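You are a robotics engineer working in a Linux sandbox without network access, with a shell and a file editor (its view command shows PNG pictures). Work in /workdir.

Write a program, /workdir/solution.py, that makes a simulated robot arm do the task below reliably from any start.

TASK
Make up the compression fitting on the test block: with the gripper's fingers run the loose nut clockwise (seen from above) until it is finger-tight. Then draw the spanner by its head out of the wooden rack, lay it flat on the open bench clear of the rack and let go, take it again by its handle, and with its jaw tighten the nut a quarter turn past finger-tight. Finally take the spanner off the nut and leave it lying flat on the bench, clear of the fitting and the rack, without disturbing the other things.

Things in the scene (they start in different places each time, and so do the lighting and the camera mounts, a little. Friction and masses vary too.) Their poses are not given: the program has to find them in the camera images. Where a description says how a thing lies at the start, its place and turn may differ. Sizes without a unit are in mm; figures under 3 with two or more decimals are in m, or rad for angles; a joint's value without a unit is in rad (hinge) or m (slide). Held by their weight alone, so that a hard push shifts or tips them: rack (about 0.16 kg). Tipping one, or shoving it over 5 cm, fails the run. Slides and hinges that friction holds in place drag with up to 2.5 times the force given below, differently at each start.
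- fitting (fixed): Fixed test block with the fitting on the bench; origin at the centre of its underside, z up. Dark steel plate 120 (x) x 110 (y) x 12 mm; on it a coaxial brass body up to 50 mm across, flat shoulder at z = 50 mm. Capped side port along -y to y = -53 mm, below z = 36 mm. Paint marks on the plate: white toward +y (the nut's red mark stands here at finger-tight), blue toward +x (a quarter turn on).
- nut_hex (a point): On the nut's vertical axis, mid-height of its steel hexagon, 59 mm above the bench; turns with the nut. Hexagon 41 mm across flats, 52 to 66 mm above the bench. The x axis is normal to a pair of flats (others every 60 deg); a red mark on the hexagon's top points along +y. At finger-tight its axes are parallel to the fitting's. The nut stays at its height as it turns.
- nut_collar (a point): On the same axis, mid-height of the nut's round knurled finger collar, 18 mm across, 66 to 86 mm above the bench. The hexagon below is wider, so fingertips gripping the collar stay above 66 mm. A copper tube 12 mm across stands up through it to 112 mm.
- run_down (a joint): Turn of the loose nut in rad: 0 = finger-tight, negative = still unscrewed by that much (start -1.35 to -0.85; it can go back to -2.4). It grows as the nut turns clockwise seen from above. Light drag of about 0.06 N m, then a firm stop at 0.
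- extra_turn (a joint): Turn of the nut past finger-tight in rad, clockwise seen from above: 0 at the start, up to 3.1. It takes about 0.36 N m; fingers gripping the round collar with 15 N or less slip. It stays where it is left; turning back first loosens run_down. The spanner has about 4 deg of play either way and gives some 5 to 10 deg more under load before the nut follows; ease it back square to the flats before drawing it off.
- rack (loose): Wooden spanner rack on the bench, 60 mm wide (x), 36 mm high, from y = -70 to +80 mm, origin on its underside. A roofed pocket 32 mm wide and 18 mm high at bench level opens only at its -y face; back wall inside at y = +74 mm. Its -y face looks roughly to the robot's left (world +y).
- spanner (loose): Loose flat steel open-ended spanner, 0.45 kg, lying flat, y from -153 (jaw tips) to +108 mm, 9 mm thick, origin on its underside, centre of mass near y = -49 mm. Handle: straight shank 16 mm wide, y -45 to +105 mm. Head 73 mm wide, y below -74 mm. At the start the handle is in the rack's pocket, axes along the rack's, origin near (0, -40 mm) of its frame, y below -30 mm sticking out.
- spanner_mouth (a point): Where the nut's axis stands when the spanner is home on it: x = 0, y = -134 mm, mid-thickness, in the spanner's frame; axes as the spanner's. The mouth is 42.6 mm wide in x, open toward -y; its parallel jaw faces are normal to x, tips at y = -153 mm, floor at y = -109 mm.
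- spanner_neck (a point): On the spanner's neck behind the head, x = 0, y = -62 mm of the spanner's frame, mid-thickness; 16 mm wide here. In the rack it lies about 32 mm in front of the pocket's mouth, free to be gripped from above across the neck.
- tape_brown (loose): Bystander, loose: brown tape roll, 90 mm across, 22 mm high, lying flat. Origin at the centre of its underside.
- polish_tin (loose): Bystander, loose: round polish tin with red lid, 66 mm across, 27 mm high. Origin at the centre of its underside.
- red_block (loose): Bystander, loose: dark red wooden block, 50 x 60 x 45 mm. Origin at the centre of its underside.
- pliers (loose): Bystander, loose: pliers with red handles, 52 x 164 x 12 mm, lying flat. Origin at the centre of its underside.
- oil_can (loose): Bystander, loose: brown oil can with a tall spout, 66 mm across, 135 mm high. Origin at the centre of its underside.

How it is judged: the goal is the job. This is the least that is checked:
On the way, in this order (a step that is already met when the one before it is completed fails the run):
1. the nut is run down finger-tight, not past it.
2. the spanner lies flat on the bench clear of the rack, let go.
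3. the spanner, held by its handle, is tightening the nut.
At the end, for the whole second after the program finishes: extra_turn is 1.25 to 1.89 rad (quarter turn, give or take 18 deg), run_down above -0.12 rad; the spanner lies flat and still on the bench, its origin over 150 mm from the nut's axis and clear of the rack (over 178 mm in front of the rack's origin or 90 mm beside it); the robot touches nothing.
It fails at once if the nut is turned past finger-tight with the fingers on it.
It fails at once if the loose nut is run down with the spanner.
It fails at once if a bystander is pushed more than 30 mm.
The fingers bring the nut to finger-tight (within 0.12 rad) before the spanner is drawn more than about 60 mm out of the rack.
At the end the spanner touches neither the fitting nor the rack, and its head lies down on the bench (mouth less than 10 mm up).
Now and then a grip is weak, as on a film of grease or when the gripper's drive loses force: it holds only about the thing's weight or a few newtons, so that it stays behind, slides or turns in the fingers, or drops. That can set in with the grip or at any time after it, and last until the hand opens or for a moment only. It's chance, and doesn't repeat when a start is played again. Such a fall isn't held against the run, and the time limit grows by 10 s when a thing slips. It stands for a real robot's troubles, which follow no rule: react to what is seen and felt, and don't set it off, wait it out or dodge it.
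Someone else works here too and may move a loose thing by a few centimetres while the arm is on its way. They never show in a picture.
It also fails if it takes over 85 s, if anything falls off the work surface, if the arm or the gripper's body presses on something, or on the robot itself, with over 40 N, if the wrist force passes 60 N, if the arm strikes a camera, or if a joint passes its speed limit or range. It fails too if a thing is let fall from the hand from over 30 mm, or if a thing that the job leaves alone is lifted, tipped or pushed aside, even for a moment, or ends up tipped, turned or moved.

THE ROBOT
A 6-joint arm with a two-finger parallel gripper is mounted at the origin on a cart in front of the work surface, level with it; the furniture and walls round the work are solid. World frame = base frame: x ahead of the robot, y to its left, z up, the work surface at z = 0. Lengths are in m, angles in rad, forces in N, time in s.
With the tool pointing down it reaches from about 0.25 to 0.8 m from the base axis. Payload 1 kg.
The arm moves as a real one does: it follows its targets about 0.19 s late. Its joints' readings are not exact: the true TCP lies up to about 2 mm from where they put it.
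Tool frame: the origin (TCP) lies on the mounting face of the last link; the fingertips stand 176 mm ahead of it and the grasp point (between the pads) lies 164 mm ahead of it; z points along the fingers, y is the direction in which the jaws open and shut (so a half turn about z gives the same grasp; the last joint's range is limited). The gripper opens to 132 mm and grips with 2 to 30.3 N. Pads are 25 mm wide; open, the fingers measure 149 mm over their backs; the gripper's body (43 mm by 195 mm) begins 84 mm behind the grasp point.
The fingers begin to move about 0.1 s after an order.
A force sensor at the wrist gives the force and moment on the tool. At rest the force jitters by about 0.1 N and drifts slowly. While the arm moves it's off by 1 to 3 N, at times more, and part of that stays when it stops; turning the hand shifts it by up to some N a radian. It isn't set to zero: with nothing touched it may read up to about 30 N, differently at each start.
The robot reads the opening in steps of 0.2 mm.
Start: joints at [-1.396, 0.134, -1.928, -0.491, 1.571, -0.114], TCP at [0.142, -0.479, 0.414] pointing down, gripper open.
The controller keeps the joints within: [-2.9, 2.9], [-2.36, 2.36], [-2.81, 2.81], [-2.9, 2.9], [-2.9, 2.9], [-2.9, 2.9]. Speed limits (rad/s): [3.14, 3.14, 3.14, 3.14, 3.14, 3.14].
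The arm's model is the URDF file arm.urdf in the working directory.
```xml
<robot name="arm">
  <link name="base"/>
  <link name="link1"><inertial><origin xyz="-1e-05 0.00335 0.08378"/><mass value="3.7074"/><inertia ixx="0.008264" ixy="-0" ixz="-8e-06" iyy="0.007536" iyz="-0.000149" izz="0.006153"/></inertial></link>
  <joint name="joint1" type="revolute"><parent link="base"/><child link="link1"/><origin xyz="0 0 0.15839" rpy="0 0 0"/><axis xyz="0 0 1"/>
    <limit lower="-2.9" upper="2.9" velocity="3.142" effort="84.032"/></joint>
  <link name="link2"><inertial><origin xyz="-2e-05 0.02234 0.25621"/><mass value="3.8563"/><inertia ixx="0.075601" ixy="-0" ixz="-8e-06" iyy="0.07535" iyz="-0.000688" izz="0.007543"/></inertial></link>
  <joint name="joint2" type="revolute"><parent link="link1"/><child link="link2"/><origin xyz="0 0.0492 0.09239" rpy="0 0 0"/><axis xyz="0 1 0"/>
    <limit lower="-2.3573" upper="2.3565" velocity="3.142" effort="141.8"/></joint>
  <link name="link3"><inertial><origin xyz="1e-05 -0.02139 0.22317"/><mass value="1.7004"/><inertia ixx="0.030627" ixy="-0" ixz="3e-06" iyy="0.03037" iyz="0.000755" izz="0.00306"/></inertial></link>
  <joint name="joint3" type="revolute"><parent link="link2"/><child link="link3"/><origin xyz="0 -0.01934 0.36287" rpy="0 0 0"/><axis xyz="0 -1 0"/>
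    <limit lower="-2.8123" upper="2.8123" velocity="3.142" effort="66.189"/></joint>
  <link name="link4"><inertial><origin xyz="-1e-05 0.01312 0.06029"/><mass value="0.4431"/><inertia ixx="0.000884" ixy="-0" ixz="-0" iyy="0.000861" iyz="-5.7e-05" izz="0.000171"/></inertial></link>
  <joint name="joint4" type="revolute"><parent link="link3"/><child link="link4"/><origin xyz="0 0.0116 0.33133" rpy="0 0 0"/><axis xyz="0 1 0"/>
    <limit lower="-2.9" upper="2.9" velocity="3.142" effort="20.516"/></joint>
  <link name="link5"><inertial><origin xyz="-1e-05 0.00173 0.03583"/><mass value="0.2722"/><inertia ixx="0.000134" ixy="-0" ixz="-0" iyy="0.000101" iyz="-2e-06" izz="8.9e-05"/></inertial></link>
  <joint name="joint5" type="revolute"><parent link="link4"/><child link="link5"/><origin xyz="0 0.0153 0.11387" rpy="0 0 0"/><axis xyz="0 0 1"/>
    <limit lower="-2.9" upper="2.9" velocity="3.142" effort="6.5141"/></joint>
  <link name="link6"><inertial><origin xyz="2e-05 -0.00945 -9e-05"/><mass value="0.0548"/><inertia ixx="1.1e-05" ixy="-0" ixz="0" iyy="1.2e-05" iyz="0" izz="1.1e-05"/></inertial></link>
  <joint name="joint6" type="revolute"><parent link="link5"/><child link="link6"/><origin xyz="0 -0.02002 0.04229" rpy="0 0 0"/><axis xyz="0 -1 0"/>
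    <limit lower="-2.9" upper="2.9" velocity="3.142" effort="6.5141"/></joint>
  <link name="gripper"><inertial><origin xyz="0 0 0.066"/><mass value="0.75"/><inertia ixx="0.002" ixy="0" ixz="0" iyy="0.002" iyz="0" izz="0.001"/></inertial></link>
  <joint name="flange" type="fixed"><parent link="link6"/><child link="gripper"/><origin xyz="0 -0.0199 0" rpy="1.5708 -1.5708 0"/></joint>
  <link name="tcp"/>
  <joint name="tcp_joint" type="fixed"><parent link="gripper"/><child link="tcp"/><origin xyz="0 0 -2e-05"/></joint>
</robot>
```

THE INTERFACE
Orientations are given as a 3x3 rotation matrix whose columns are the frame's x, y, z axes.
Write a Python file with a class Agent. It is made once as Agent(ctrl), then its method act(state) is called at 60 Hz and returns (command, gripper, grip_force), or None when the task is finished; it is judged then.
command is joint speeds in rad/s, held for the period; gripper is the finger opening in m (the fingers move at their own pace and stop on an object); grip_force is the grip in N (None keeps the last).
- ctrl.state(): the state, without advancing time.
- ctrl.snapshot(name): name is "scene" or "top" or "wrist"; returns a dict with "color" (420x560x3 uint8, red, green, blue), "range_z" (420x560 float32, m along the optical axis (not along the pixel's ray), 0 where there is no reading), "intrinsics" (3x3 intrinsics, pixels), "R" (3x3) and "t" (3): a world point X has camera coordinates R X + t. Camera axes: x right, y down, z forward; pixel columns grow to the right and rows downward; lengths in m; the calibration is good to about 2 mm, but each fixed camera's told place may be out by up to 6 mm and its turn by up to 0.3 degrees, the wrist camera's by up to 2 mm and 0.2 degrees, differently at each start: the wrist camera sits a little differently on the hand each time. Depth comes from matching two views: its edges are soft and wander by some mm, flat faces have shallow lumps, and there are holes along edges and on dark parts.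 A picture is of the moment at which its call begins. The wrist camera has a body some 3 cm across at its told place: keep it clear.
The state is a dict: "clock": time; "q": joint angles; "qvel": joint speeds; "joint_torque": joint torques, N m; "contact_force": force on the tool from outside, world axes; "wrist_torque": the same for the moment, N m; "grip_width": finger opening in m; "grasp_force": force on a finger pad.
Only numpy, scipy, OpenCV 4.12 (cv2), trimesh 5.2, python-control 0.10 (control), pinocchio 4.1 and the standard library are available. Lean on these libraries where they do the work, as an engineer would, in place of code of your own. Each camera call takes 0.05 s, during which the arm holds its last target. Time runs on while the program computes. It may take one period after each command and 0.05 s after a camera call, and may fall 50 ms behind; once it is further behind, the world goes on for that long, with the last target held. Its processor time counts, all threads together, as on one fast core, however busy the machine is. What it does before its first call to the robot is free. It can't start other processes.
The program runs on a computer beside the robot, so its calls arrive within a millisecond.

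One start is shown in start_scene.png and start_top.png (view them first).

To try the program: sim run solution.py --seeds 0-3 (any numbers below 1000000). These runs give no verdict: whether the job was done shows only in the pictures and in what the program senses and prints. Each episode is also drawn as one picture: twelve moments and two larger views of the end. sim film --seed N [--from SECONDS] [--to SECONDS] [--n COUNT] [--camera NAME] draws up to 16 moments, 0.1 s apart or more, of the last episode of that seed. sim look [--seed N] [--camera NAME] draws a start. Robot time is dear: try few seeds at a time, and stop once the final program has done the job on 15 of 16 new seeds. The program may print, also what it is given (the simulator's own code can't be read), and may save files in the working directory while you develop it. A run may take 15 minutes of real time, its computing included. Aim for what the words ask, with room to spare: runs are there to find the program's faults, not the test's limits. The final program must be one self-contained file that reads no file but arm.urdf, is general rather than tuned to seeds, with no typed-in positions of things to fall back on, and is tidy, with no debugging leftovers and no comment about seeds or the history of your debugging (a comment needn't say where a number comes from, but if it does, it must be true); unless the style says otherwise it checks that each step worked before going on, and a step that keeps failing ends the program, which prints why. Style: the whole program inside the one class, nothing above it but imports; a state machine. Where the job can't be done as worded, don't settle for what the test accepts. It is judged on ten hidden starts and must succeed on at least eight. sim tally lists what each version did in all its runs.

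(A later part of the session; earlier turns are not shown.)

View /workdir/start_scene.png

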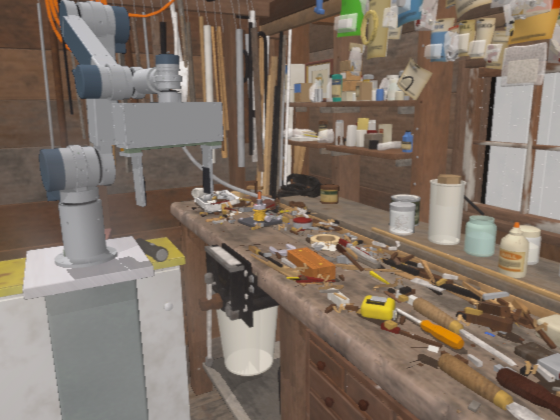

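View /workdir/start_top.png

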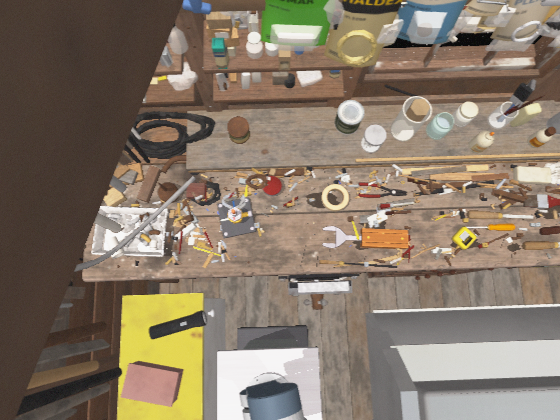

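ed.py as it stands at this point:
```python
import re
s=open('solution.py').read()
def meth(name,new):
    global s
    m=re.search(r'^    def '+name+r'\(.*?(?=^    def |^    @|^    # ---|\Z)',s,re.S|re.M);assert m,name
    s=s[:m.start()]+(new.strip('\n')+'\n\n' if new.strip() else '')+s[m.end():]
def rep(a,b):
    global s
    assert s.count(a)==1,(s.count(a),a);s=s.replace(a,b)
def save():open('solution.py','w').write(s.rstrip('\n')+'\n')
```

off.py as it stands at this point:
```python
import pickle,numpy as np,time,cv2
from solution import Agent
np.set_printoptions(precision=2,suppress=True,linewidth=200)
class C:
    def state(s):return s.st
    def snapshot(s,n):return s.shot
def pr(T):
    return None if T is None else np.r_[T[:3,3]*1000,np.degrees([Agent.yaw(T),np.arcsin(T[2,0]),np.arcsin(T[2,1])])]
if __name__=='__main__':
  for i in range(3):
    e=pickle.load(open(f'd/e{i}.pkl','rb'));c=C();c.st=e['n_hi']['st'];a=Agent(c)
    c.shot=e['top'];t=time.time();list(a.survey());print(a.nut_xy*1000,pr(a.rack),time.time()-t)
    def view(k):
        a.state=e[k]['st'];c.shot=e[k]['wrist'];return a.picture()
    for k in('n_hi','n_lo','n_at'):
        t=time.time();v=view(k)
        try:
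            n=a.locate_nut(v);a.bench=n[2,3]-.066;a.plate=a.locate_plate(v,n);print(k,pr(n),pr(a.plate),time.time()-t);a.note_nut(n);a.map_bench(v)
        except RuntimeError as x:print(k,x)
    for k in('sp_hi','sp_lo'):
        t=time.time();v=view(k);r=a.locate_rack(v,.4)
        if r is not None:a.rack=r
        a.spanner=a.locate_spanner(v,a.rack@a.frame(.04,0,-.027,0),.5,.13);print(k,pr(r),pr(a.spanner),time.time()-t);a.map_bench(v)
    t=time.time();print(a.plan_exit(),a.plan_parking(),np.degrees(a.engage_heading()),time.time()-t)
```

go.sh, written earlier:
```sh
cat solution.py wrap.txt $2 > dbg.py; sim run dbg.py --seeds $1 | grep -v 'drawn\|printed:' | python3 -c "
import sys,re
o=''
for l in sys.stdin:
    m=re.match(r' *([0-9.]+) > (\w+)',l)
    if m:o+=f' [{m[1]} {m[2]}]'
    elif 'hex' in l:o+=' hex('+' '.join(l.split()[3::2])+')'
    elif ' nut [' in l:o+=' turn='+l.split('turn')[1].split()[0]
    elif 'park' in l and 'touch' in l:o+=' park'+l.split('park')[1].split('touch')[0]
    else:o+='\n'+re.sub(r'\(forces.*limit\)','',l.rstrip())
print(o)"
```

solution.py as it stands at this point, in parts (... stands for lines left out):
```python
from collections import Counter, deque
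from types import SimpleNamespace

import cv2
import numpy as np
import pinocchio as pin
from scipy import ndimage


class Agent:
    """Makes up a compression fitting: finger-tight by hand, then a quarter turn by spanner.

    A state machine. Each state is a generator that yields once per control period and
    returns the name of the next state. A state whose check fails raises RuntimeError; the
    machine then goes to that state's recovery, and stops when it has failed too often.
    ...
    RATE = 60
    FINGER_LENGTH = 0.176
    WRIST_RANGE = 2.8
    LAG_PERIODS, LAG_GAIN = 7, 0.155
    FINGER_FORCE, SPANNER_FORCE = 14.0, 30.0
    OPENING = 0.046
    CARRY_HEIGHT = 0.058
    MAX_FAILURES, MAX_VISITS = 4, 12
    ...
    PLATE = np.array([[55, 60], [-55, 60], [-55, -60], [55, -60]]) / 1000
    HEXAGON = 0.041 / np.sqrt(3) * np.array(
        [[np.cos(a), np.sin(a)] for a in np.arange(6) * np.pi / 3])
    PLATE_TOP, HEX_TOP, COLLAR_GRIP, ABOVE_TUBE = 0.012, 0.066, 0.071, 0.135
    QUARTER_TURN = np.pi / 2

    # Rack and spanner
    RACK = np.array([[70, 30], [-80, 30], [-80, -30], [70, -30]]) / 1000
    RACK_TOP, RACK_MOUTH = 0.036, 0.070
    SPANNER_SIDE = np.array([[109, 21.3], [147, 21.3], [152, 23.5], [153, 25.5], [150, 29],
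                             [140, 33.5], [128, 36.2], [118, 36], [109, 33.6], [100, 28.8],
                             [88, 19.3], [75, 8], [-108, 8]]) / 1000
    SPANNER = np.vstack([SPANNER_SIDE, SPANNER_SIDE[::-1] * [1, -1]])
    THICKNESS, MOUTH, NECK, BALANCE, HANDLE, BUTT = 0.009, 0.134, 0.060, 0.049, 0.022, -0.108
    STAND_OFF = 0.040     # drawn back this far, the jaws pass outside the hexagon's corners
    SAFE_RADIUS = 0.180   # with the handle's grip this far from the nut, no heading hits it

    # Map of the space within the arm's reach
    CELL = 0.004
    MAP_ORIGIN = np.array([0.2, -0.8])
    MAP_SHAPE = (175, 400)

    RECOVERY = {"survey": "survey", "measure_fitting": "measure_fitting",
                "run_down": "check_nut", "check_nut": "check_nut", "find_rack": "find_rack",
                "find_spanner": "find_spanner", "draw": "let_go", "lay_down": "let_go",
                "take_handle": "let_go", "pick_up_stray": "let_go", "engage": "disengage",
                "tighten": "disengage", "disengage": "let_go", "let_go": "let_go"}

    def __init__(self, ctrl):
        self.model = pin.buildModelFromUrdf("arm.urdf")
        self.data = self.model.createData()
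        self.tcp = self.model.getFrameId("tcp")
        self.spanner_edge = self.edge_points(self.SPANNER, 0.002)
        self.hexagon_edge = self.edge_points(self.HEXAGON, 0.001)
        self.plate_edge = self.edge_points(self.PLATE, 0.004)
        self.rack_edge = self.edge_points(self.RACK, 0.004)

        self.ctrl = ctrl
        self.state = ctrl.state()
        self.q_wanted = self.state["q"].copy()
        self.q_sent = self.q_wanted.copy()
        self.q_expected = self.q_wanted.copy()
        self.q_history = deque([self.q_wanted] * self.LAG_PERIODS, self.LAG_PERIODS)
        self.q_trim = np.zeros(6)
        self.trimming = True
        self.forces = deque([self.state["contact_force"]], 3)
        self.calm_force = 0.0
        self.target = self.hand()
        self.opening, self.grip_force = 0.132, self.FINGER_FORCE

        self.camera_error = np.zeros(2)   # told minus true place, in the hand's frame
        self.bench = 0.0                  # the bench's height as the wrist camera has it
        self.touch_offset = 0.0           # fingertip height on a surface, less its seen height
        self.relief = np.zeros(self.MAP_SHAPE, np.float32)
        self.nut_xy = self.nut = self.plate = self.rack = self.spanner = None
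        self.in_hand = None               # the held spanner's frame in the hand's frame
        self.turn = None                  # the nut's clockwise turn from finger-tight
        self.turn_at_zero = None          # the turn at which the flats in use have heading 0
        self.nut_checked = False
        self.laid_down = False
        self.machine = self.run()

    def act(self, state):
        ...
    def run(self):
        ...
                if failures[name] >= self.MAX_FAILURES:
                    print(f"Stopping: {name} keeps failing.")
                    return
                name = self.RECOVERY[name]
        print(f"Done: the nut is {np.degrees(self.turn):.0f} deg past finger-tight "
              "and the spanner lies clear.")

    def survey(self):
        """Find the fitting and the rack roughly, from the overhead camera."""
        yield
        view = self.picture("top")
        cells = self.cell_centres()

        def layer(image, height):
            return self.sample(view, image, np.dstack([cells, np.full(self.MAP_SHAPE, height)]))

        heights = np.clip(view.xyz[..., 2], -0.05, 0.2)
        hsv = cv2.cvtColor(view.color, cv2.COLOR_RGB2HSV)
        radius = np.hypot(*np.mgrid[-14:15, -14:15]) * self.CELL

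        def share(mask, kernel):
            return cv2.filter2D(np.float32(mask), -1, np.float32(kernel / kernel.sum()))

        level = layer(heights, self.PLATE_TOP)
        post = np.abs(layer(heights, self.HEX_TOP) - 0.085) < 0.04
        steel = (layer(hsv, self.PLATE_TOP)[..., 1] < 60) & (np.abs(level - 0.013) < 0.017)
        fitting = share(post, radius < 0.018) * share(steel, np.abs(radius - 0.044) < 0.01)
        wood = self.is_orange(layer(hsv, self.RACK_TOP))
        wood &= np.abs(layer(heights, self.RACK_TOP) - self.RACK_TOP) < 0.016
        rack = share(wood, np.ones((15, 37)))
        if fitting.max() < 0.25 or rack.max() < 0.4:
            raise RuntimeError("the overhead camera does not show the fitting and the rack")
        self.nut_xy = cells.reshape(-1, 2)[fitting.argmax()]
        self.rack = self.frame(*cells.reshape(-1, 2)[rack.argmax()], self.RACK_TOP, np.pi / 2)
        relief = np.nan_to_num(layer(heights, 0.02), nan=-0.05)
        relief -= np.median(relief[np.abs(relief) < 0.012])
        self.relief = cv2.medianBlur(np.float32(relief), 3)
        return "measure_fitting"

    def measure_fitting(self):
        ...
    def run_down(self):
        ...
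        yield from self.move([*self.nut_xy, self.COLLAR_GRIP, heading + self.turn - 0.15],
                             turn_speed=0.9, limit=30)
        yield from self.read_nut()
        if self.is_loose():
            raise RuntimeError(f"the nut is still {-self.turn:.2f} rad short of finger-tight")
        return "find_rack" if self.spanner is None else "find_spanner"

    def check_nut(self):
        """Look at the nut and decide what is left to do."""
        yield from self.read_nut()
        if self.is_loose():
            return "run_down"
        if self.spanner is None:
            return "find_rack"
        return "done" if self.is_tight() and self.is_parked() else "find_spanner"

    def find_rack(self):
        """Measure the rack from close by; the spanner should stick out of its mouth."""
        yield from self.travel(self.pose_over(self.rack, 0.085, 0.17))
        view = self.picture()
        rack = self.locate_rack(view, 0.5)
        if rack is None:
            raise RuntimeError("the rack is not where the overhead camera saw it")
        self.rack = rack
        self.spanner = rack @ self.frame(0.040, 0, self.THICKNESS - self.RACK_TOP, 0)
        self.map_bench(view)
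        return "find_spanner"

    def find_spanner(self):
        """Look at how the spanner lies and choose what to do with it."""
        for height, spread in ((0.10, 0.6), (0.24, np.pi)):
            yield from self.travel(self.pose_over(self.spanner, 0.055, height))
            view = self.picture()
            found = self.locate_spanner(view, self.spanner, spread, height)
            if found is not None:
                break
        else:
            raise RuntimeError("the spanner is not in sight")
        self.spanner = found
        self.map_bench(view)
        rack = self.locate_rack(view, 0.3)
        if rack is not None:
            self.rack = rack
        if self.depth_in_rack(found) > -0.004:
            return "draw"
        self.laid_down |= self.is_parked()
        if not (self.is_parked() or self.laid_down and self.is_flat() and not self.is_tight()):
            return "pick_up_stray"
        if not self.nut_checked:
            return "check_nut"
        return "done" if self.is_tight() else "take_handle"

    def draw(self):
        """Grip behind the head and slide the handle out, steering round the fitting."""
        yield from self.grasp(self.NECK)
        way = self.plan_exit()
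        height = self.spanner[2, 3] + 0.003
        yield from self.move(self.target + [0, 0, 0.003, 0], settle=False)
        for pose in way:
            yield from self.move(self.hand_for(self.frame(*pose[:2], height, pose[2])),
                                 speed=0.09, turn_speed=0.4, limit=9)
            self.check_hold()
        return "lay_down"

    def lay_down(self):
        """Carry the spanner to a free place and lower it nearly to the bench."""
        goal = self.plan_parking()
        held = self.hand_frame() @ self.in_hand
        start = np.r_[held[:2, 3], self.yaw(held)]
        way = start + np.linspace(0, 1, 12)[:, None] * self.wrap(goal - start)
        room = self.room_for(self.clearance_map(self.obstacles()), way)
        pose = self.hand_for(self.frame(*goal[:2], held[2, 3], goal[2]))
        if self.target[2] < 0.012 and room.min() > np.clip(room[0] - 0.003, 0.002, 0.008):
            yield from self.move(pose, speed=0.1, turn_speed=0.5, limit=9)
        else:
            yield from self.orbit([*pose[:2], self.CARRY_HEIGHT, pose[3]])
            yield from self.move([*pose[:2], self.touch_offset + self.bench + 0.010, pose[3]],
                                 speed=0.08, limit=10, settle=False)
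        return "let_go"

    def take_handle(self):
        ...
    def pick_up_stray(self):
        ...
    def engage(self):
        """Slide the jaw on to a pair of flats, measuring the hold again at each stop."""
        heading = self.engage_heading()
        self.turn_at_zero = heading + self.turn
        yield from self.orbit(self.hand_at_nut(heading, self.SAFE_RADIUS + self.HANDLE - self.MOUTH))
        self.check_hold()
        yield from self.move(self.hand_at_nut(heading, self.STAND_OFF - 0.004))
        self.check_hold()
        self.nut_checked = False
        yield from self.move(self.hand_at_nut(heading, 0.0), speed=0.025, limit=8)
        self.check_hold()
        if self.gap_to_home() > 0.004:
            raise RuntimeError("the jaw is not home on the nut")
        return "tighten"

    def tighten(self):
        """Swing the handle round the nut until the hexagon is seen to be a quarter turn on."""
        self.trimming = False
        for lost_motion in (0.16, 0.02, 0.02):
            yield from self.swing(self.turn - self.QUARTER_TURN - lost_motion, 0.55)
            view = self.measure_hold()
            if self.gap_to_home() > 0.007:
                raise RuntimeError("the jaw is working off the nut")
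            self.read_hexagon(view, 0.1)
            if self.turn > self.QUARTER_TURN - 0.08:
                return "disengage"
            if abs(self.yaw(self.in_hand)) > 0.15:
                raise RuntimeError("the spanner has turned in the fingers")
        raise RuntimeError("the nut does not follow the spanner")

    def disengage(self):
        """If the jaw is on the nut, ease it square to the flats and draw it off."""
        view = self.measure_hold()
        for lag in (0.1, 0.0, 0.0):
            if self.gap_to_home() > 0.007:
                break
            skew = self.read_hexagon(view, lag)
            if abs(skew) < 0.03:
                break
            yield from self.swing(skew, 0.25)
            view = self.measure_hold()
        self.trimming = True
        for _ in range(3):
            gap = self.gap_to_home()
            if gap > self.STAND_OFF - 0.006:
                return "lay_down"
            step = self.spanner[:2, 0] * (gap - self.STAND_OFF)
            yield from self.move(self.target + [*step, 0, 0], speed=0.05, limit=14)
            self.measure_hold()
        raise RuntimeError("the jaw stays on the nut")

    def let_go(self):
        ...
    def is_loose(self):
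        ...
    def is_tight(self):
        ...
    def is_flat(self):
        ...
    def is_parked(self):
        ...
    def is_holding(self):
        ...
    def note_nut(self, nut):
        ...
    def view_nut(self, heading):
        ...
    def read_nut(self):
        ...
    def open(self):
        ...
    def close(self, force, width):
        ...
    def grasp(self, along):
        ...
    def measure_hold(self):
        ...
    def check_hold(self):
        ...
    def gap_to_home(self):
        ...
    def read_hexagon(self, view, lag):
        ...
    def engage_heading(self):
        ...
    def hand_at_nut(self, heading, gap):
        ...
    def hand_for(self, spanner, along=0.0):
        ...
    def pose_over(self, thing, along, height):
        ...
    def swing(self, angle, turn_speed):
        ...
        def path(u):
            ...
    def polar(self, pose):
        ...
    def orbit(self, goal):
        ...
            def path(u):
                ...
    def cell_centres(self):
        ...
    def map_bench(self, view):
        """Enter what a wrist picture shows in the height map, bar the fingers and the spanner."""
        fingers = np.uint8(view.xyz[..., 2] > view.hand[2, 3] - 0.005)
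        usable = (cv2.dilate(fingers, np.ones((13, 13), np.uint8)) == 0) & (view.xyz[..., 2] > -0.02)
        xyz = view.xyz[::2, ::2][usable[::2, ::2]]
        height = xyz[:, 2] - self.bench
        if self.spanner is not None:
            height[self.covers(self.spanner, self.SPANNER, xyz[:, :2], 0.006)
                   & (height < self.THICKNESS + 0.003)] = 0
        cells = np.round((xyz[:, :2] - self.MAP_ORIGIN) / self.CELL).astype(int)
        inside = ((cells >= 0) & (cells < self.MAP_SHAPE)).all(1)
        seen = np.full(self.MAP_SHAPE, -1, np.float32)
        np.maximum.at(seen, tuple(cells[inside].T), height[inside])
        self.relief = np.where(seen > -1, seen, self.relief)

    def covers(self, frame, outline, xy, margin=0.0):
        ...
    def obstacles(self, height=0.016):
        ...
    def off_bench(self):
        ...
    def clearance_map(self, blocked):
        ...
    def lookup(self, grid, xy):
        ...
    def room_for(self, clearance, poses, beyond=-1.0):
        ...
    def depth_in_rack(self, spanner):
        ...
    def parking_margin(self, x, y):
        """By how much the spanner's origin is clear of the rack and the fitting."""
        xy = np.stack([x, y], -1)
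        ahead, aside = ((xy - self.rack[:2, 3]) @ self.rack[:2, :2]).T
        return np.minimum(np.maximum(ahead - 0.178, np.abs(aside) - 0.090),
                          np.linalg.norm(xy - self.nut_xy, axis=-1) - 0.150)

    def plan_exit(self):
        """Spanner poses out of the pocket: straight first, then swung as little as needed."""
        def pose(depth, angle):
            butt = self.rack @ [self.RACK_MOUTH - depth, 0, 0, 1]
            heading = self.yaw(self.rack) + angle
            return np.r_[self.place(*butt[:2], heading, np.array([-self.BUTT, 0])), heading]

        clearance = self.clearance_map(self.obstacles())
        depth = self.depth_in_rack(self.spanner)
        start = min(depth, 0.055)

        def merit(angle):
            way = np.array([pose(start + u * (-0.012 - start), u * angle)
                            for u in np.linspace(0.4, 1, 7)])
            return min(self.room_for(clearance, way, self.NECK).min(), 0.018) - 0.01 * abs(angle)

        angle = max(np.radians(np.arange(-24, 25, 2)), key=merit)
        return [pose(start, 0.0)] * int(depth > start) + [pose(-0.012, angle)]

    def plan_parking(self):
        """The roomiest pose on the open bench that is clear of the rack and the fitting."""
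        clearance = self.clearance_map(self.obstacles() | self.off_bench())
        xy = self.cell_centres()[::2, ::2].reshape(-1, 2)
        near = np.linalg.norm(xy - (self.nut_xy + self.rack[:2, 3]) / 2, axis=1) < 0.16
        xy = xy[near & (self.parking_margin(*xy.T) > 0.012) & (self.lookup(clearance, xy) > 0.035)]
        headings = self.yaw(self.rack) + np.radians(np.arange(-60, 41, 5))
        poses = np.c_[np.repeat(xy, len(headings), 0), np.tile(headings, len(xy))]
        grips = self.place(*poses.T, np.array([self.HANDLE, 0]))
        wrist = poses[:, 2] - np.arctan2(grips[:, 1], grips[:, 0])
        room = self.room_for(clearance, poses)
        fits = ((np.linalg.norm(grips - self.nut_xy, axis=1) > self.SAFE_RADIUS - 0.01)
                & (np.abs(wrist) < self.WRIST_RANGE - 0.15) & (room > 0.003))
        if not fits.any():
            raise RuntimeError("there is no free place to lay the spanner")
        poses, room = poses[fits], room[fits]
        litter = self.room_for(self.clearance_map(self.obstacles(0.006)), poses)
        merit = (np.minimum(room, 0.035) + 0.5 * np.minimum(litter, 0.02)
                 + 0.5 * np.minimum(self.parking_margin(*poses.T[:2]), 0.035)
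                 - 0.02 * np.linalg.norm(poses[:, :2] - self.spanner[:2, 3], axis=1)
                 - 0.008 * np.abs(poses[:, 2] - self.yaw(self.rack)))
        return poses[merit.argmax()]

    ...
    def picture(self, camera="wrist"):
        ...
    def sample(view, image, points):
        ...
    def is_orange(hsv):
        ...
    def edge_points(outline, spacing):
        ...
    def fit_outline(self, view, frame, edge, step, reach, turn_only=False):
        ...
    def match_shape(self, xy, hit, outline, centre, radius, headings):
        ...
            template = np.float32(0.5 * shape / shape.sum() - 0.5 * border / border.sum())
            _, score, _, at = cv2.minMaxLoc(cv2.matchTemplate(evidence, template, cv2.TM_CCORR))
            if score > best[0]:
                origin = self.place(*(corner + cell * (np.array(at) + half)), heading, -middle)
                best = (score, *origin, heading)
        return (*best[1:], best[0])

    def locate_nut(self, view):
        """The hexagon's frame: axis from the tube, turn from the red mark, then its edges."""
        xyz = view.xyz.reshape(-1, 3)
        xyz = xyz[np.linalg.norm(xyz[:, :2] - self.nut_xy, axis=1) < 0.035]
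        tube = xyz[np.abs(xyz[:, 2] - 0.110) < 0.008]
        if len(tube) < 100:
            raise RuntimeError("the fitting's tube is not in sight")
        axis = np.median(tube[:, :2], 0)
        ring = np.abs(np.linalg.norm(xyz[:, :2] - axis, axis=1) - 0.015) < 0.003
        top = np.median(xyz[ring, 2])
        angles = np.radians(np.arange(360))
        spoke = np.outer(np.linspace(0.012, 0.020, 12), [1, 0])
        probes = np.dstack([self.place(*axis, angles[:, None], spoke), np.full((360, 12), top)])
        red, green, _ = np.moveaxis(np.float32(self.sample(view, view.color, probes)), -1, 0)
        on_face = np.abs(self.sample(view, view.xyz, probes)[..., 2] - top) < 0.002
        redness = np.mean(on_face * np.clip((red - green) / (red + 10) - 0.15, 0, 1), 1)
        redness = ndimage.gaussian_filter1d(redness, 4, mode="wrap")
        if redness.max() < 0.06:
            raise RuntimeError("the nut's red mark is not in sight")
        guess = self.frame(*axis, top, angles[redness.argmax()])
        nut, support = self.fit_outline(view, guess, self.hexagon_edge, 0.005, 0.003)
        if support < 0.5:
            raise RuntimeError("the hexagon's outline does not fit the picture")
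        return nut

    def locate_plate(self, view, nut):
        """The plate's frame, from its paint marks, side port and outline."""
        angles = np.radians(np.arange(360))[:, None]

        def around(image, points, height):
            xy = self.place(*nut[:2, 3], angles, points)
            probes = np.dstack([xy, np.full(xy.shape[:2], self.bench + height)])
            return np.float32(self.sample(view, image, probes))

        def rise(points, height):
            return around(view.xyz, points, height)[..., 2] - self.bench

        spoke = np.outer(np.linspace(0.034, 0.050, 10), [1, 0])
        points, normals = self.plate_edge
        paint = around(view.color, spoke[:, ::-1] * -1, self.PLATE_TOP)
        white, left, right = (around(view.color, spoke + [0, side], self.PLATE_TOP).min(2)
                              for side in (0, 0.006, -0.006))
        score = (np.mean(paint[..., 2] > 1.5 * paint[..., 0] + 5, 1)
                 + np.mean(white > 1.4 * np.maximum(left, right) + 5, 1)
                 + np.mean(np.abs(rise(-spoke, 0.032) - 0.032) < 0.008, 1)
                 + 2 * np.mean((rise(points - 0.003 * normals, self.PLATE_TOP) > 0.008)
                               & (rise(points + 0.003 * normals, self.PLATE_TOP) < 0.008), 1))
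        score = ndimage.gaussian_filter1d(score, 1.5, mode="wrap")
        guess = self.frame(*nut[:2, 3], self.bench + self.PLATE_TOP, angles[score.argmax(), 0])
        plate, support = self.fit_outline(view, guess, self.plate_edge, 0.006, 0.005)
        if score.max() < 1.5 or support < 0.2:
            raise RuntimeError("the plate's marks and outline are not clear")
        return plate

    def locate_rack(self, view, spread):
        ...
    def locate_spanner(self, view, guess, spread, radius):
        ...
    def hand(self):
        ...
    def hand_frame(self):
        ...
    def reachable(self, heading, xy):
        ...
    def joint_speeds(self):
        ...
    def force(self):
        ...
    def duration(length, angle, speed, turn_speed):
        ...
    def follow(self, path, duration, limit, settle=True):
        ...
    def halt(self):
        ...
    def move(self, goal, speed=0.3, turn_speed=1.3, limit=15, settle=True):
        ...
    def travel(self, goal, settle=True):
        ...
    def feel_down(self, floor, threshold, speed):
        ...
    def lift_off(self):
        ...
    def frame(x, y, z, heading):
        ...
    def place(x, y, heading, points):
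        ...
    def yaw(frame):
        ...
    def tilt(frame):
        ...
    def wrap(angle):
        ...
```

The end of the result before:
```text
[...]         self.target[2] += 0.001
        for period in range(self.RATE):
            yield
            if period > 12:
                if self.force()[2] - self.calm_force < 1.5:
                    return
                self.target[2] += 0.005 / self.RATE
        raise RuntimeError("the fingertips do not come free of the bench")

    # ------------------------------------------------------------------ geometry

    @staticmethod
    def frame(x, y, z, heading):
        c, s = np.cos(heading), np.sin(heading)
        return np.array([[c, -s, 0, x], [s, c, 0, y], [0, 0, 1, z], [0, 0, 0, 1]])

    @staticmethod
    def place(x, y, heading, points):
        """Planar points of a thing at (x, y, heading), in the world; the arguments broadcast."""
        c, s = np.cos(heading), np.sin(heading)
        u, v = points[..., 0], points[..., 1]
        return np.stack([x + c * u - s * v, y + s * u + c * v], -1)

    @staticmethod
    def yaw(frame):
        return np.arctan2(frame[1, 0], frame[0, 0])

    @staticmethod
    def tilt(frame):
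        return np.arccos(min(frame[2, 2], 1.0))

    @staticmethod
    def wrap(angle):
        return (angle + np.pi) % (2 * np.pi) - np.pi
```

```bash
cd /workdir; rm L/6.7_3.pkl; cat > e3.py <<'E'
from ed import *
rep("THICKNESS, MOUTH, NECK, BALANCE, HANDLE, BUTT = 0.009, 0.134, 0.060, 0.049, 0.022, -0.108",
    "THICKNESS = 0.009\n    MOUTH, NECK, HANDLE, BUTT = 0.134, 0.060, 0.022, -0.108   # places along the spanner")
meth('survey','''
    def survey(self):
        """Find the fitting and the rack roughly, from the overhead camera."""
        yield
        view = self.picture("top")
        self.nut_xy = self.spot_fitting(view)
        self.rack_spot = self.spot_rack(view)
        self.rack = self.frame(*self.rack_spot, self.RACK_TOP, np.pi / 2)
        relief = np.nan_to_num(self.map_layer(view, 0.02)[1], nan=-0.05)
        relief -= np.median(relief[np.abs(relief) < 0.012])
        self.relief = cv2.medianBlur(np.float32(relief), 3)
        return "measure_fitting"
''')
meth('check_nut','''
    def check_nut(self):
        """Look at the nut and decide what is left to do."""
        yield from self.read_nut()
        if self.turn > self.QUARTER_TURN + 0.3:
            raise RuntimeError("the nut is overtightened, which cannot be undone")
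        if self.is_loose():
            return "run_down"
        if self.spanner is None:
            return "find_rack"
        return "check_rack" if self.is_tight() and self.is_parked() else "find_spanner"

    def check_rack(self):
        """The spanner only lies clear if nobody has moved the rack since it was measured."""
        yield from self.view_nut(np.pi / 2)
        spot = self.spot_rack(self.picture("top"))
        shift, self.rack_spot = spot - self.rack_spot, spot
        if np.linalg.norm(shift) < 0.013:
            return "done"
        self.rack = self.frame(*spot, self.RACK_TOP, self.yaw(self.rack))
        return "find_rack"
''')
rep('''return "done" if self.is_tight() else "take_handle"''','''return "check_rack" if self.is_tight() else "take_handle"''')
rep('''        self.spanner = rack @ self.frame(0.040, 0, self.THICKNESS - self.RACK_TOP, 0)
''','''        if self.spanner is None:
            self.spanner = rack @ self.frame(0.040, 0, self.THICKNESS - self.RACK_TOP, 0)
''')
rep('''"""Measure the rack from close by; the spanner should stick out of its mouth."""''','''"""Measure the rack from close by; at first the spanner sticks out of its mouth."""''')
rep('''    RECOVERY = {"survey": "survey", "measure_fitting": "measure_fitting",
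                "run_down": "check_nut", "check_nut": "check_nut", "find_rack": "find_rack",
                "find_spanner": "find_spanner", "draw": "let_go", "lay_down": "let_go",
                "take_handle": "let_go", "pick_up_stray": "let_go", "engage": "disengage",
                "tighten": "disengage", "disengage": "let_go", "let_go": "let_go"}
''','''    # Every state, and the state that follows when it fails
    RECOVERY = {
        "survey": "survey",
        "measure_fitting": "measure_fitting",
        "run_down": "check_nut",
        "check_nut": "check_nut",
        "check_rack": "check_rack",
        "find_rack": "find_rack",
        "find_spanner": "find_spanner",
        "draw": "let_go",
        "lay_down": "let_go",
        "take_handle": "let_go",
        "pick_up_stray": "let_go",
        "engage": "disengage",
        "tighten": "disengage",
        "disengage": "let_go",
        "let_go": "let_go",
    }
''')
rep("        self.in_hand = None               # the held","        self.rack_spot = None             # the rack's place as the overhead camera has it\n        self.in_hand = None               # the held")
rep('''    def locate_nut(self, view):''','''    def map_layer(self, view, height):
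        """Colour (HSV) and seen height over the map's cells, for things about this high."""
        points = np.dstack([self.cell_centres(), np.full(self.MAP_SHAPE, height)])
        return (self.sample(view, cv2.cvtColor(view.color, cv2.COLOR_RGB2HSV), points),
                self.sample(view, np.clip(view.xyz[..., 2], -0.05, 0.2), points))

    @staticmethod
    def share(mask, kernel):
        return cv2.filter2D(np.float32(mask), -1, np.float32(kernel / kernel.sum()))

    def spot_fitting(self, view):
        """Roughly where a tall post stands in the middle of a low grey plate."""
        radius = np.hypot(*np.mgrid[-14:15, -14:15]) * self.CELL
        hsv, height = self.map_layer(view, self.PLATE_TOP)
        steel = (hsv[..., 1] < 60) & (np.abs(height - self.PLATE_TOP) < 0.017)
        post = np.abs(self.map_layer(view, self.HEX_TOP)[1] - 0.085) < 0.04
        score = self.share(post, radius < 0.018) * self.share(steel, np.abs(radius - 0.044) < 0.01)
        if score.max() < 0.25:
            raise RuntimeError("the overhead camera does not show the fitting")
        return self.cell_centres().reshape(-1, 2)[score.argmax()]

    def spot_rack(self, view):
        """Roughly where an orange block of the rack's size lies along the bench."""
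        hsv, height = self.map_layer(view, self.RACK_TOP)
        wood = self.is_orange(hsv) & (np.abs(height - self.RACK_TOP) < 0.016)
        score = self.share(wood, np.ones((15, 37)))
        if score.max() < 0.4:
            raise RuntimeError("the overhead camera does not show the rack")
        return self.cell_centres()[score > 0.95 * score.max()].mean(0)

    def locate_nut(self, view):''')
meth('read_hexagon','''
    def read_hexagon(self, view):
        """Update the nut's turn from the corner showing in the jaw.

        Returns the nut's skew in the jaw, or None if it does not show.
        """
        heading = self.yaw(self.spanner)
        fits = [self.fit_outline(view, self.frame(*self.nut[:3, 3], heading + skew),
                                 self.hexagon_edge, 0.005, 0.002, turn_only=True)
                for skew in (0.0, 0.1, 0.2)]
        nut, support = max(fits, key=lambda fit: fit[1])
        if support < 0.1:
            return None
        self.turn = self.wrap(self.turn_at_zero - self.yaw(nut))
        return self.wrap(self.yaw(nut) - heading)
''')
rep('''            if self.gap_to_home() > 0.007:
                raise RuntimeError("the jaw is working off the nut")
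            self.read_hexagon(view, 0.1)
''','''            if self.gap_to_home() > 0.007 or self.read_hexagon(view) is None:
                raise RuntimeError("the jaw is working off the nut")
''')
rep('''        for lag in (0.1, 0.0, 0.0):
            if self.gap_to_home() > 0.007:
                break
            skew = self.read_hexagon(view, lag)
            if abs(skew) < 0.03:
''','''        for _ in range(3):
            skew = self.read_hexagon(view) if self.gap_to_home() < 0.007 else None
            if skew is None or abs(skew) < 0.03:
''')
rep('''        yield from self.orbit(self.hand_at_nut(heading, self.SAFE_RADIUS + self.HANDLE - self.MOUTH))
''','''        safe_gap = self.SAFE_RADIUS + self.HANDLE - self.MOUTH
        yield from self.orbit(self.hand_at_nut(heading, safe_gap))
''')
rep('''        if not (self.is_parked() or self.laid_down and self.is_flat() and not self.is_tight()):
''','''        ready_for_use = self.laid_down and self.is_flat() and not self.is_tight()
        if not (self.is_parked() or ready_for_use):
''')
rep('''        usable = (cv2.dilate(fingers, np.ones((13, 13), np.uint8)) == 0) & (view.xyz[..., 2] > -0.02)
''','''        fingers = cv2.dilate(fingers, np.ones((13, 13), np.uint8)) > 0
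        usable = ~fingers & (view.xyz[..., 2] > -0.02)
''')
rep("paint = around(view.color, spoke[:, ::-1] * -1, self.PLATE_TOP)","blue = around(view.color, -spoke[:, ::-1], self.PLATE_TOP)")
rep("paint[..., 2] > 1.5 * paint[..., 0] + 5","blue[..., 2] > 1.5 * blue[..., 0] + 5")
save()
E
python3 e3.py
python3 - <<'E'
s=open('/workdir/wrap.txt').read()
s=s.replace("round(np.degrees(r),1),'turn'","r and round(np.degrees(r),1),'turn'").replace("pics=s.pics,","pics=s.pics[:18]+s.pics[18:][-18:],")
open('/workdir/wrap.txt','w').write(s)
E
cat > st.py <<'E'
import pickle,glob,numpy as np,cv2
from off import *
rng=np.random.default_rng(0);maps=[]
for f in sorted(glob.glob('L/*.pkl')):
    d=pickle.load(open(f,'rb'));L=np.array([l[1] for l in d['log'] if l[0]=='run_down']);k=np.where(L[:,16]>10)[0]
    z=L[k,14]-L[k[0]-15:k[0]-5,14].mean()
    P=d['pics'];m=P[-2]['mem'];c=C();c.st=P[0]['st'];a=Agent(c);c.shot=P[0]['shot'];s0=a.spot_rack(a.picture('top'));s1=None
    if P[-1]['shot']['intrinsics'][0,0]<420:c.shot=P[-1]['shot'];s1=(a.spot_rack(a.picture('top'))-s0)*1000
    sk=[]
    for p in P:
        if p['name'] in('tighten','disengage'):
            a.__dict__.update(p['mem']);a.state=p['st'];c.shot=p['shot'];v=a.picture();a.turn_at_zero=0
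            a.spanner=a.locate_spanner(v,v.hand@a.in_hand,.35,.05)
            if a.gap_to_home()<.007:sk.append(np.degrees(a.read_hexagon(v)))
    print(f,'drag %.3f slip %.3f'%(np.median(z[25:55]),np.percentile(z,95)),'sep %.3f'%(m['nut_xy'][1]-m['rack'][1,3]),m['nut_xy'],s1,np.array(sk))
    r=d['relief'].copy();cc=a.cell_centres();r[a.covers(m['plate'],a.PLATE,cc,.008)|a.covers(m['rack'],a.RACK,cc,.012)]=0;maps.append(r)
out=[]
for i in range(300):
    a.relief=maps[i%len(maps)];n=np.array([rng.uniform(.515,.615),rng.uniform(-.01,.12)]);y=n[1]-rng.uniform(.35,.42)
    if y>-.295:continue
    a.nut_xy=n;a.plate=a.frame(*n,.012,np.pi/2+rng.uniform(-.65,.65));a.rack=a.frame(rng.uniform(.468,.498),y,.036,np.pi/2+rng.uniform(-.1,.1));a.spanner=a.rack@a.frame(.04,0,-.027,0)
    ex=a.plan_exit();cl=a.clearance_map(a.covers(a.plate,a.PLATE,cc));way=np.linspace(ex[0],ex[1],10);room=a.room_for(cl,way).min()
    try:p=a.plan_parking();pr_=a.room_for(a.clearance_map(a.obstacles()|a.off_bench()),p[None])[0]
    except RuntimeError:pr_=-1
    out.append((n[1]-y,n[0],room*1000,pr_*1000))
o=np.array(out)
for lo in(.35,.36,.37,.38,.40):
    k=(o[:,0]>lo)&(o[:,0]<lo+(.01 if lo<.38 else .02));print(lo,k.sum(),'exit blocked',(o[k,2]<2).sum(),'no parking',(o[k,3]<0).sum(),'min park room',o[k&(o[:,3]>0),3].min())
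E
python3 st.py
```

```text
L/0.4_5.pkl drag 0.093 slip 0.289 sep 0.480 [0.52 0.07] None [8.21 7.01 1.05]
L/1.1_3.pkl drag 0.055 slip 0.117 sep 0.393 [0.52 0.07] None [-0.1   6.74  7.08  0.47]
L/1.5_5.pkl drag 0.048 slip 0.097 sep 0.615 [0.55 0.11] None [5.72 4.78 2.67 0.55]
L/10.4_3.pkl drag 0.014 slip 0.074 sep 0.565 [0.58 0.06] [ 0.   -1.33] [5.94 7.21 0.23]
L/14.8_0.pkl drag 0.127 slip 0.321 sep 0.482 [0.56 0.06] None [ 6.07  6.09 -0.01]
L/2.4_2.pkl drag 0.097 slip 0.113 sep 0.405 [0.54 0.03] None [4.42 4.86 1.04]
L/2.9_7.pkl drag 0.118 slip 0.179 sep 0.334 [ 0.56 -0.01] [0.   1.11] [ 6.96  7.28 -0.7 ]
L/3.4_4.pkl drag 0.147 slip 0.744 sep 0.460 [0.53 0.  ] [ 0.73 -1.09] [6.37 5.86 0.75]
L/3.7_12.pkl drag 0.096 slip 0.268 sep 0.531 [0.58 0.09] None [5.54 5.75 1.72 0.41]
L/4.5_13.pkl drag 0.184 slip 0.552 sep 0.528 [0.56 0.1 ] None [ 7.98  8.1  -0.31]
L/4.8_2.pkl drag 0.174 slip 0.232 sep 0.523 [0.62 0.1 ] [0.29 0.86] [ 6.69  6.15 -0.  ]
L/6.1_8.pkl drag 0.118 slip 0.302 sep 0.430 [0.52 0.02] None [7.26 6.82 1.31]
L/6.4_6.pkl drag 0.090 slip 0.332 sep 0.456 [0.58 0.08] [0. 0.] [0.51 8.04 8.21 1.2 ]
L/7.7_5.pkl drag 0.163 slip 0.414 sep 0.364 [0.57 0.  ] None [4.36 4.61 2.08 0.53]
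L/8.7_0.pkl drag 0.080 slip 0.252 sep 0.553 [0.57 0.06] None [6.04 6.42 1.25]
0.35 22 exit blocked 1 no parking 1 min park room 12.055224341556046
0.36 26 exit blocked 3 no parking 1 min park room 5.379644750872508
0.37 34 exit blocked 2 no parking 1 min park room 7.106885537358387
0.38 66 exit blocked 1 no parking 0 min park room 7.893053786579903
0.4 84 exit blocked 0 no parking 0 min park room 6.664017024845257
```

```bash
cd /workdir; cat > rd.py <<'E'
import pickle,sys,numpy as np
np.set_printoptions(precision=2,suppress=True,linewidth=200)
for t in sys.argv[1:]:
    d=pickle.load(open(f'L/{t}.pkl','rb'));L=np.array([l[1] for l in d['log'] if l[0]=='run_down']);k=np.where(L[:,16]>10)[0];B=L[k[0]-15:k[0]-5].mean(0)
    print(t)
    for l in L[k[0]-6:k[-1]+40:9]:print('%.2f yaw %.1f'%(l[0],np.degrees(l[8])),'F',l[9:12]-B[9:12],'M',l[12:15]-B[12:15],'w %.1f g %.1f'%(l[15]*1000,l[16]))
E
python3 rd.py 3.4_4 4.5_13 10.4_3
```

```text
3.4_4
6.00 yaw 90.0 F [-0.1   0.01 -0.01] M [ 0.    0.   -0.01] w 37.7 g 0.0
6.15 yaw 90.0 F [ 6.71  0.3  -2.93] M [ 0.08 -1.2  -0.01] w 17.7 g 14.0
6.30 yaw 90.0 F [ 5.87  0.66 -2.53] M [ 0.11 -1.05  0.  ] w 17.7 g 14.0
6.45 yaw 89.6 F [ 6.31  0.52 -2.85] M [ 0.1  -1.04  0.11] w 17.7 g 14.0
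6.60 yaw 87.1 F [ 6.08  0.74 -2.92] M [ 0.1  -1.08  0.14] w 17.7 g 14.0
6.75 yaw 81.2 F [ 6.64  0.73 -1.67] M [ 0.07 -1.13  0.14] w 17.7 g 14.0
6.90 yaw 71.5 F [ 6.67  1.7  -2.88] M [ 0.05 -1.22  0.16] w 17.7 g 14.0
7.05 yaw 59.0 F [ 7.96  0.55 -5.07] M [ 0.01 -1.24  0.23] w 17.7 g 14.0
7.20 yaw 45.1 F [ 6.31 -0.48 -2.94] M [-0.06 -1.34  0.31] w 17.7 g 14.0
7.35 yaw 31.8 F [ 8.49 -0.94 -3.97] M [-0.13 -1.38  0.4 ] w 17.7 g 14.0
7.50 yaw 20.8 F [ 8.41 -0.84 -4.31] M [-0.2  -1.42  0.49] w 17.7 g 14.0
7.65 yaw 13.3 F [ 2.13 -1.72  0.24] M [-0.39 -0.38  0.66] w 17.7 g 14.0
7.80 yaw 9.5 F [ 0.78 -0.78  0.87] M [-0.3  -0.05  0.7 ] w 17.7 g 14.0
7.95 yaw 8.2 F [ 1.94 -1.11  0.05] M [-0.27 -0.25  0.75] w 17.7 g 14.0
8.10 yaw 7.8 F [ 1.17 -1.08  0.43] M [-0.27 -0.16  0.74] w 17.7 g 14.0
8.25 yaw 7.7 F [0.82 0.27 0.58] M [-0.02  0.11  0.48] w 18.6 g 0.0
8.40 yaw 7.7 F [-0.3  -0.1   0.14] M [-0.06  0.13  0.49] w 42.7 g 0.0
8.55 yaw 7.7 F [-0.39  0.04  0.26] M [-0.05  0.13  0.5 ] w 45.9 g 0.0
8.70 yaw 7.7 F [-0.46 -0.06 -0.95] M [-0.07  0.16  0.49] w 46.0 g 0.0
8.85 yaw 7.7 F [ 0.21  0.33 -0.26] M [-0.05  0.12  0.52] w 46.0 g 0.0
4.5_13
6.18 yaw 90.0 F [ 0.03  0.17 -0.2 ] M [-0.01 -0.01 -0.01] w 37.7 g 0.0
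6.33 yaw 90.0 F [ 4.81 -0.24 -1.51] M [-0.02 -0.82  0.01] w 17.7 g 14.0
6.48 yaw 90.0 F [ 4.31 -0.26 -1.27] M [-0.02 -0.77  0.01] w 17.7 g 14.0
6.63 yaw 89.6 F [ 4.4  -0.3  -0.98] M [-0.04 -0.78  0.11] w 17.7 g 14.0
6.78 yaw 87.2 F [ 4.07 -0.62 -1.66] M [-0.02 -0.79  0.13] w 17.7 g 14.0
6.93 yaw 81.4 F [ 5.53 -0.52 -1.63] M [ 0.02 -0.81  0.17] w 17.7 g 14.0
7.08 yaw 72.0 F [ 3.63  0.09 -2.26] M [ 0.02 -0.87  0.25] w 17.7 g 14.0
7.23 yaw 59.7 F [ 4.18 -0.09 -0.6 ] M [ 0.05 -0.95  0.32] w 17.7 g 14.0
7.38 yaw 45.9 F [ 5.37 -0.14 -1.48] M [ 0.05 -1.01  0.38] w 17.7 g 14.0
7.53 yaw 32.4 F [ 5.61  0.24 -2.25] M [ 0.02 -1.09  0.4 ] w 17.7 g 14.0
7.68 yaw 21.0 F [ 4.92 -0.78 -2.8 ] M [ 0.03 -1.13  0.41] w 17.7 g 14.0
7.83 yaw 12.9 F [ 1.49 -1.71  0.33] M [-0.13 -0.4   0.54] w 17.7 g 14.0
7.98 yaw 8.5 F [ 1.67 -1.03  0.5 ] M [-0.08 -0.53  0.53] w 17.7 g 14.0
8.13 yaw 6.9 F [ 3.11 -1.19  0.43] M [-0.07 -0.74  0.56] w 17.7 g 14.0
8.28 yaw 6.4 F [ 2.56 -1.17  0.74] M [-0.06 -0.66  0.54] w 17.7 g 14.0
8.43 yaw 6.3 F [ 2.46 -1.14  1.23] M [-0.07 -0.72  0.54] w 17.7 g 14.0
8.58 yaw 6.2 F [-0.26 -0.16 -0.15] M [ 0.12 -0.18  0.29] w 36.3 g 0.0
8.73 yaw 6.2 F [-0.11 -0.12 -0.4 ] M [ 0.12 -0.18  0.28] w 45.6 g 0.0
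8.88 yaw 6.2 F [-0.22  0.2  -0.96] M [ 0.13 -0.18  0.28] w 46.0 g 0.0
9.03 yaw 6.2 F [ 0.48 -1.81 -0.88] M [ 0.13 -0.19  0.27] w 46.0 g 0.0
10.4_3
6.17 yaw 90.0 F [ 0.2  -0.18 -0.12] M [-0.01 -0.01  0.01] w 37.7 g 0.0
6.32 yaw 90.0 F [ 4.6  -0.05 -1.58] M [ 0.03 -0.77  0.01] w 17.7 g 14.0
6.47 yaw 90.0 F [ 4.02  0.17 -0.97] M [ 0.01 -0.73  0.01] w 17.7 g 14.0
6.62 yaw 89.4 F [ 4.03  0.15 -0.95] M [ 0.01 -0.72  0.07] w 17.7 g 14.0
6.77 yaw 86.1 F [ 3.94 -0.2  -0.83] M [-0.01 -0.71  0.07] w 17.7 g 14.0
6.92 yaw 78.7 F [ 4.41 -0.11 -0.63] M [-0.03 -0.66  0.03] w 17.7 g 14.0
7.07 yaw 67.4 F [ 4.66 -0.21 -1.27] M [-0.08 -0.61 -0.08] w 17.7 g 14.0
7.22 yaw 53.9 F [ 3.94 -1.04 -1.45] M [-0.1  -0.52 -0.22] w 17.7 g 14.0
7.37 yaw 40.8 F [ 3.29 -0.27 -0.94] M [-0.1  -0.43 -0.36] w 17.7 g 14.0
7.52 yaw 30.5 F [ 3.42 -0.19  0.17] M [-0.08 -0.34 -0.49] w 17.7 g 14.0
7.67 yaw 24.3 F [ 0.21 -1.7   1.69] M [-0.35  0.37 -0.38] w 17.7 g 14.0
7.82 yaw 21.8 F [-0.   -1.19  1.8 ] M [-0.3   0.42 -0.39] w 17.7 g 14.0
7.97 yaw 21.1 F [ 1.06 -1.46  2.26] M [-0.3   0.18 -0.43] w 17.7 g 14.0
8.12 yaw 20.9 F [ 1.87 -0.86  2.36] M [-0.29 -0.01 -0.41] w 17.7 g 14.0
8.27 yaw 20.8 F [-0.25  0.28  0.24] M [-0.09  0.41 -0.67] w 25.9 g 0.0
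8.42 yaw 20.8 F [-0.29  0.08  0.13] M [-0.1   0.41 -0.66] w 44.8 g 0.0
8.57 yaw 20.8 F [-0.28 -0.38 -0.7 ] M [-0.11  0.41 -0.66] w 45.9 g 0.0
8.72 yaw 20.8 F [-0.9   0.28 -0.77] M [-0.1   0.42 -0.66] w 46.0 g 0.0
```

```bash
cd /workdir; cat > e4.py <<'E'
from ed import *
meth('plan_exit','''
    def plan_exit(self):
        """Spanner poses out of the pocket, swung aside within its play as little as needed."""
        progress = np.linspace(0, 1, 13)[1:]
        depth = self.depth_in_rack(self.spanner) * (1 - progress) - 0.012 * progress
        inside = np.maximum(depth, 0)
        play = np.arctan2(self.POCKET_PLAY, inside)
        pivots = self.rack[:2, 3] + np.outer(self.RACK_MOUTH - depth + inside / 2, self.rack[:2, 0])
        to_origin = np.outer(-self.BUTT - inside / 2, [1, 0])
        first = self.wrap(self.yaw(self.spanner) - self.yaw(self.rack))

        def way(angle):
            swing = first + (angle - first) * np.minimum(2 * progress, 1)
            headings = self.yaw(self.rack) + np.clip(swing, -play, play)
            return np.c_[self.place(*pivots.T, headings, to_origin), headings]

        to_plate = self.clearance_map(self.covers(self.plate, self.PLATE, self.cell_centres()))
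        to_all = self.clearance_map(self.obstacles())

        def merit(angle):
            poses = way(angle)
            return (min(self.room_for(to_plate, poses).min(), 0.016) - 0.01 * abs(angle)
                    + 0.4 * min(self.room_for(to_all, poses[6:], self.NECK).min(), 0.016))

        return way(max(np.radians(np.arange(-26, 27, 2)), key=merit))
''')
meth('draw','''
    def draw(self):
        """Grip behind the head and slide the handle out, steering round the fitting."""
        yield from self.grasp(self.NECK)
        height = self.spanner[2, 3] + 0.004
        yield from self.move(self.target + [0, 0, 0.004, 0], settle=False)
        way = np.array([self.target] + [self.hand_for(self.frame(x, y, height, heading))
                                        for x, y, heading in self.plan_exit()])
        path = make_interp_spline(np.linspace(0, 1, len(way)), way, k=1)
        length = np.linalg.norm(np.diff(way[:, :3], axis=0), axis=1).sum()
        yield from self.follow(path, self.duration(length, np.ptp(way[:, 3]), 0.075, 0.2), 9)
        self.check_hold()
        if self.depth_in_rack(self.spanner) > -0.004:
            raise RuntimeError("the handle is still in the rack")
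        return "lay_down"
''')
rep("from scipy import ndimage\n","from scipy import ndimage\nfrom scipy.interpolate import make_interp_spline\n")
rep("    RACK_TOP, RACK_MOUTH = 0.036, 0.070\n","    RACK_TOP, RACK_MOUTH = 0.036, 0.070\n    POCKET_PLAY = 0.009   # how much of the pocket's spare width a swung handle may use\n")
rep("self.parking_margin(*xy.T) > 0.012","self.parking_margin(*xy.T) > 0.009")
rep("self.target[2] < 0.012 and","self.target[2] < 0.013 and")
save()
E
python3 e4.py; cat > st.py <<'E'
import pickle,glob,numpy as np,cv2
from off import *
rng=np.random.default_rng(0);maps=[]
for f in sorted(glob.glob('L/*.pkl')):
    d=pickle.load(open(f,'rb'));P=d['pics'];m=P[-2]['mem'];c=C();c.st=P[0]['st'];a=Agent(c)
    r=d['relief'].copy();cc=a.cell_centres();r[a.covers(m['plate'],a.PLATE,cc,.008)|a.covers(m['rack'],a.RACK,cc,.012)]=0;maps.append(r)
out=[]
for i in range(1000):
    a.relief=maps[i%len(maps)];n=np.array([rng.uniform(.515,.62),rng.uniform(-.015,.12)]);y=rng.uniform(-.52,-.295)
    a.nut_xy=n;a.plate=a.frame(*n,.012,np.pi/2+rng.uniform(-.65,.65));a.rack=a.frame(rng.uniform(.468,.498),y,.036,np.pi/2+rng.uniform(-.1,.1));a.spanner=a.rack@a.frame(.04,0,-.027,0)
    ex=a.plan_exit();cl=a.clearance_map(a.covers(a.plate,a.PLATE,cc));room=a.room_for(cl,ex).min()
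    try:p=a.plan_parking();pr_=a.room_for(a.clearance_map(a.obstacles()|a.off_bench()),p[None])[0]
    except RuntimeError:pr_=-1
    out.append((n[1]-y,n[0],room*1000,pr_*1000,np.degrees(ex[-1,2]-a.yaw(a.rack))))
o=np.array(out)
for lo,hi in((.28,.32),(.32,.34),(.34,.36),(.36,.38),(.38,.42),(.42,.7)):
    k=(o[:,0]>lo)&(o[:,0]<hi);print(lo,k.sum(),'exit blocked',(o[k,2]<2).sum(),'no parking',(o[k,3]<0).sum(),'swing',np.percentile(o[k,4],[0,50,100]))
E
python3 st.py; bash go.sh 0,14,9,5
```

```text
0.28 24 exit blocked 5 no parking 1 swing [ 0.  7. 18.]
0.32 39 exit blocked 5 no parking 1 swing [-24.   8.  26.]
0.34 52 exit blocked 2 no parking 1 swing [ 0. 10. 26.]
0.36 58 exit blocked 0 no parking 0 swing [-6.  8. 24.]
0.38 148 exit blocked 0 no parking 0 swing [-20.   0.  20.]
0.42 679 exit blocked 0 no parking 0 swing [-22.   0.  16.]

seed 0: ran (50.3 s)
  peaks : {'wrist_N': 15.29, 'joint_speed': 0.78}
    tag 17.3_5 [0.0 survey] [0.0 measure_fitting] turn=-53.1 [4.2 run_down] turn=0.0 [9.9 find_rack] [11.4 find_spanner] [12.5 draw] [19.2 lay_down] park [ 0.592 -0.264  1.976]  [21.7 let_go] [22.7 find_spanner] [24.0 take_handle] [28.8 engage] [33.3 tighten] hex(7.4 91.1) [37.1 disengage] hex(6.1 92.4) hex(2.4 90.6) hex(-0.5 90.8) [40.2 lay_down] park [ 0.584 -0.248  1.821]  [44.3 let_go] [45.6 find_spanner] [46.8 check_nut] turn=91.6 [48.4 check_rack]
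    Done: the nut is 92 deg past finger-tight and the spanner lies clear.
    end 48.85 spanner [584.3, -249.1, 9.6, 104.2, -0.2, 0.4] rack [481.5, -385.7, 36.2, 94.3, 0.0, 0.0] margin 0.023
seed 14: ran (49.6 s)
  peaks : {'wrist_N': 15.91, 'joint_speed': 0.78}
    tag 2.9_7 [0.0 survey] [0.0 measure_fitting] turn=-59.8 [4.3 run_down] turn=0.1 [10.1 find_rack] [11.4 find_spanner] [12.5 draw] [18.9 lay_down] park [ 0.584 -0.248  1.795]  [21.5 let_go] [22.8 find_spanner] [24.1 take_handle] [28.8 engage] [33.3 tighten] hex(6.6 92.2) [37.0 disengage] hex(6.9 91.8) hex(0.3 92.0) [39.3 lay_down] park [ 0.584 -0.248  1.795]  [43.8 let_go] [44.9 find_spanner] [46.1 check_nut] turn=93.4 [47.7 check_rack]
    Done: the nut is 93 deg past finger-tight and the spanner lies clear.
    end 48.15 spanner [584.4, -249.6, 8.8, 102.6, -0.1, 0.1] rack [483.4, -340.6, 35.8, 92.8, 0.0, 0.0] margin 0.015
seed 9: ran (48.33 s)
  peaks : {'wrist_N': 23.45, 'joint_speed': 0.78}
    tag 7.7_5 [0.0 survey] [0.0 measure_fitting] turn=-77.8 [4.4 run_down] turn=0.3 [10.7 find_rack] [12.2 find_spanner] [13.3 draw] [19.8 lay_down] park [ 0.464 -0.152  1.663]  [20.6 let_go] [21.6 find_spanner] [23.0 take_handle] [27.8 engage] [32.2 tighten] hex(4.1 94.2) [35.9 disengage] hex(7.0 91.3) hex(-0.4 92.0) [38.2 lay_down] park [ 0.456 -0.144  1.663]  [42.1 let_go] [43.4 find_spanner] [44.8 check_nut] turn=90.9 [46.4 check_rack]
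    Done: the nut is 91 deg past finger-tight and the spanner lies clear.
    end 46.8833 spanner [456.5, -143.4, 9.4, 95.0, -0.0, 0.1] rack [468.1, -358.7, 36.7, 95.3, 0.0, 0.0] margin 0.037
seed 5: ran (48.73 s)
  peaks : {'wrist_N': 15.96, 'joint_speed': 0.78}
    tag 2.4_2 [0.0 survey] [0.0 measure_fitting] turn=-66.1 [4.4 run_down] turn=-1.8 [10.4 find_rack] [11.9 find_spanner] [13.0 draw] [19.4 lay_down] park [ 0.536 -0.184  2.185]  [20.8 let_go] [21.8 find_spanner] [23.3 take_handle] [27.9 engage] [32.6 tighten] hex(4.1 94.5) [36.4 disengage] hex(5.0 93.7) hex(1.3 92.9) [38.6 lay_down] park [ 0.528 -0.184  2.185]  [42.6 let_go] [43.9 find_spanner] [45.2 check_nut] turn=92.1 [46.8 check_rack]
    Done: the nut is 92 deg past finger-tight and the spanner lies clear.
    end 47.2833 spanner [528.0, -184.9, 8.1, 124.8, -0.1, 0.3] rack [488.8, -374.3, 34.9, 85.2, 0.0, 0.0] margin 0.014
4 run
```

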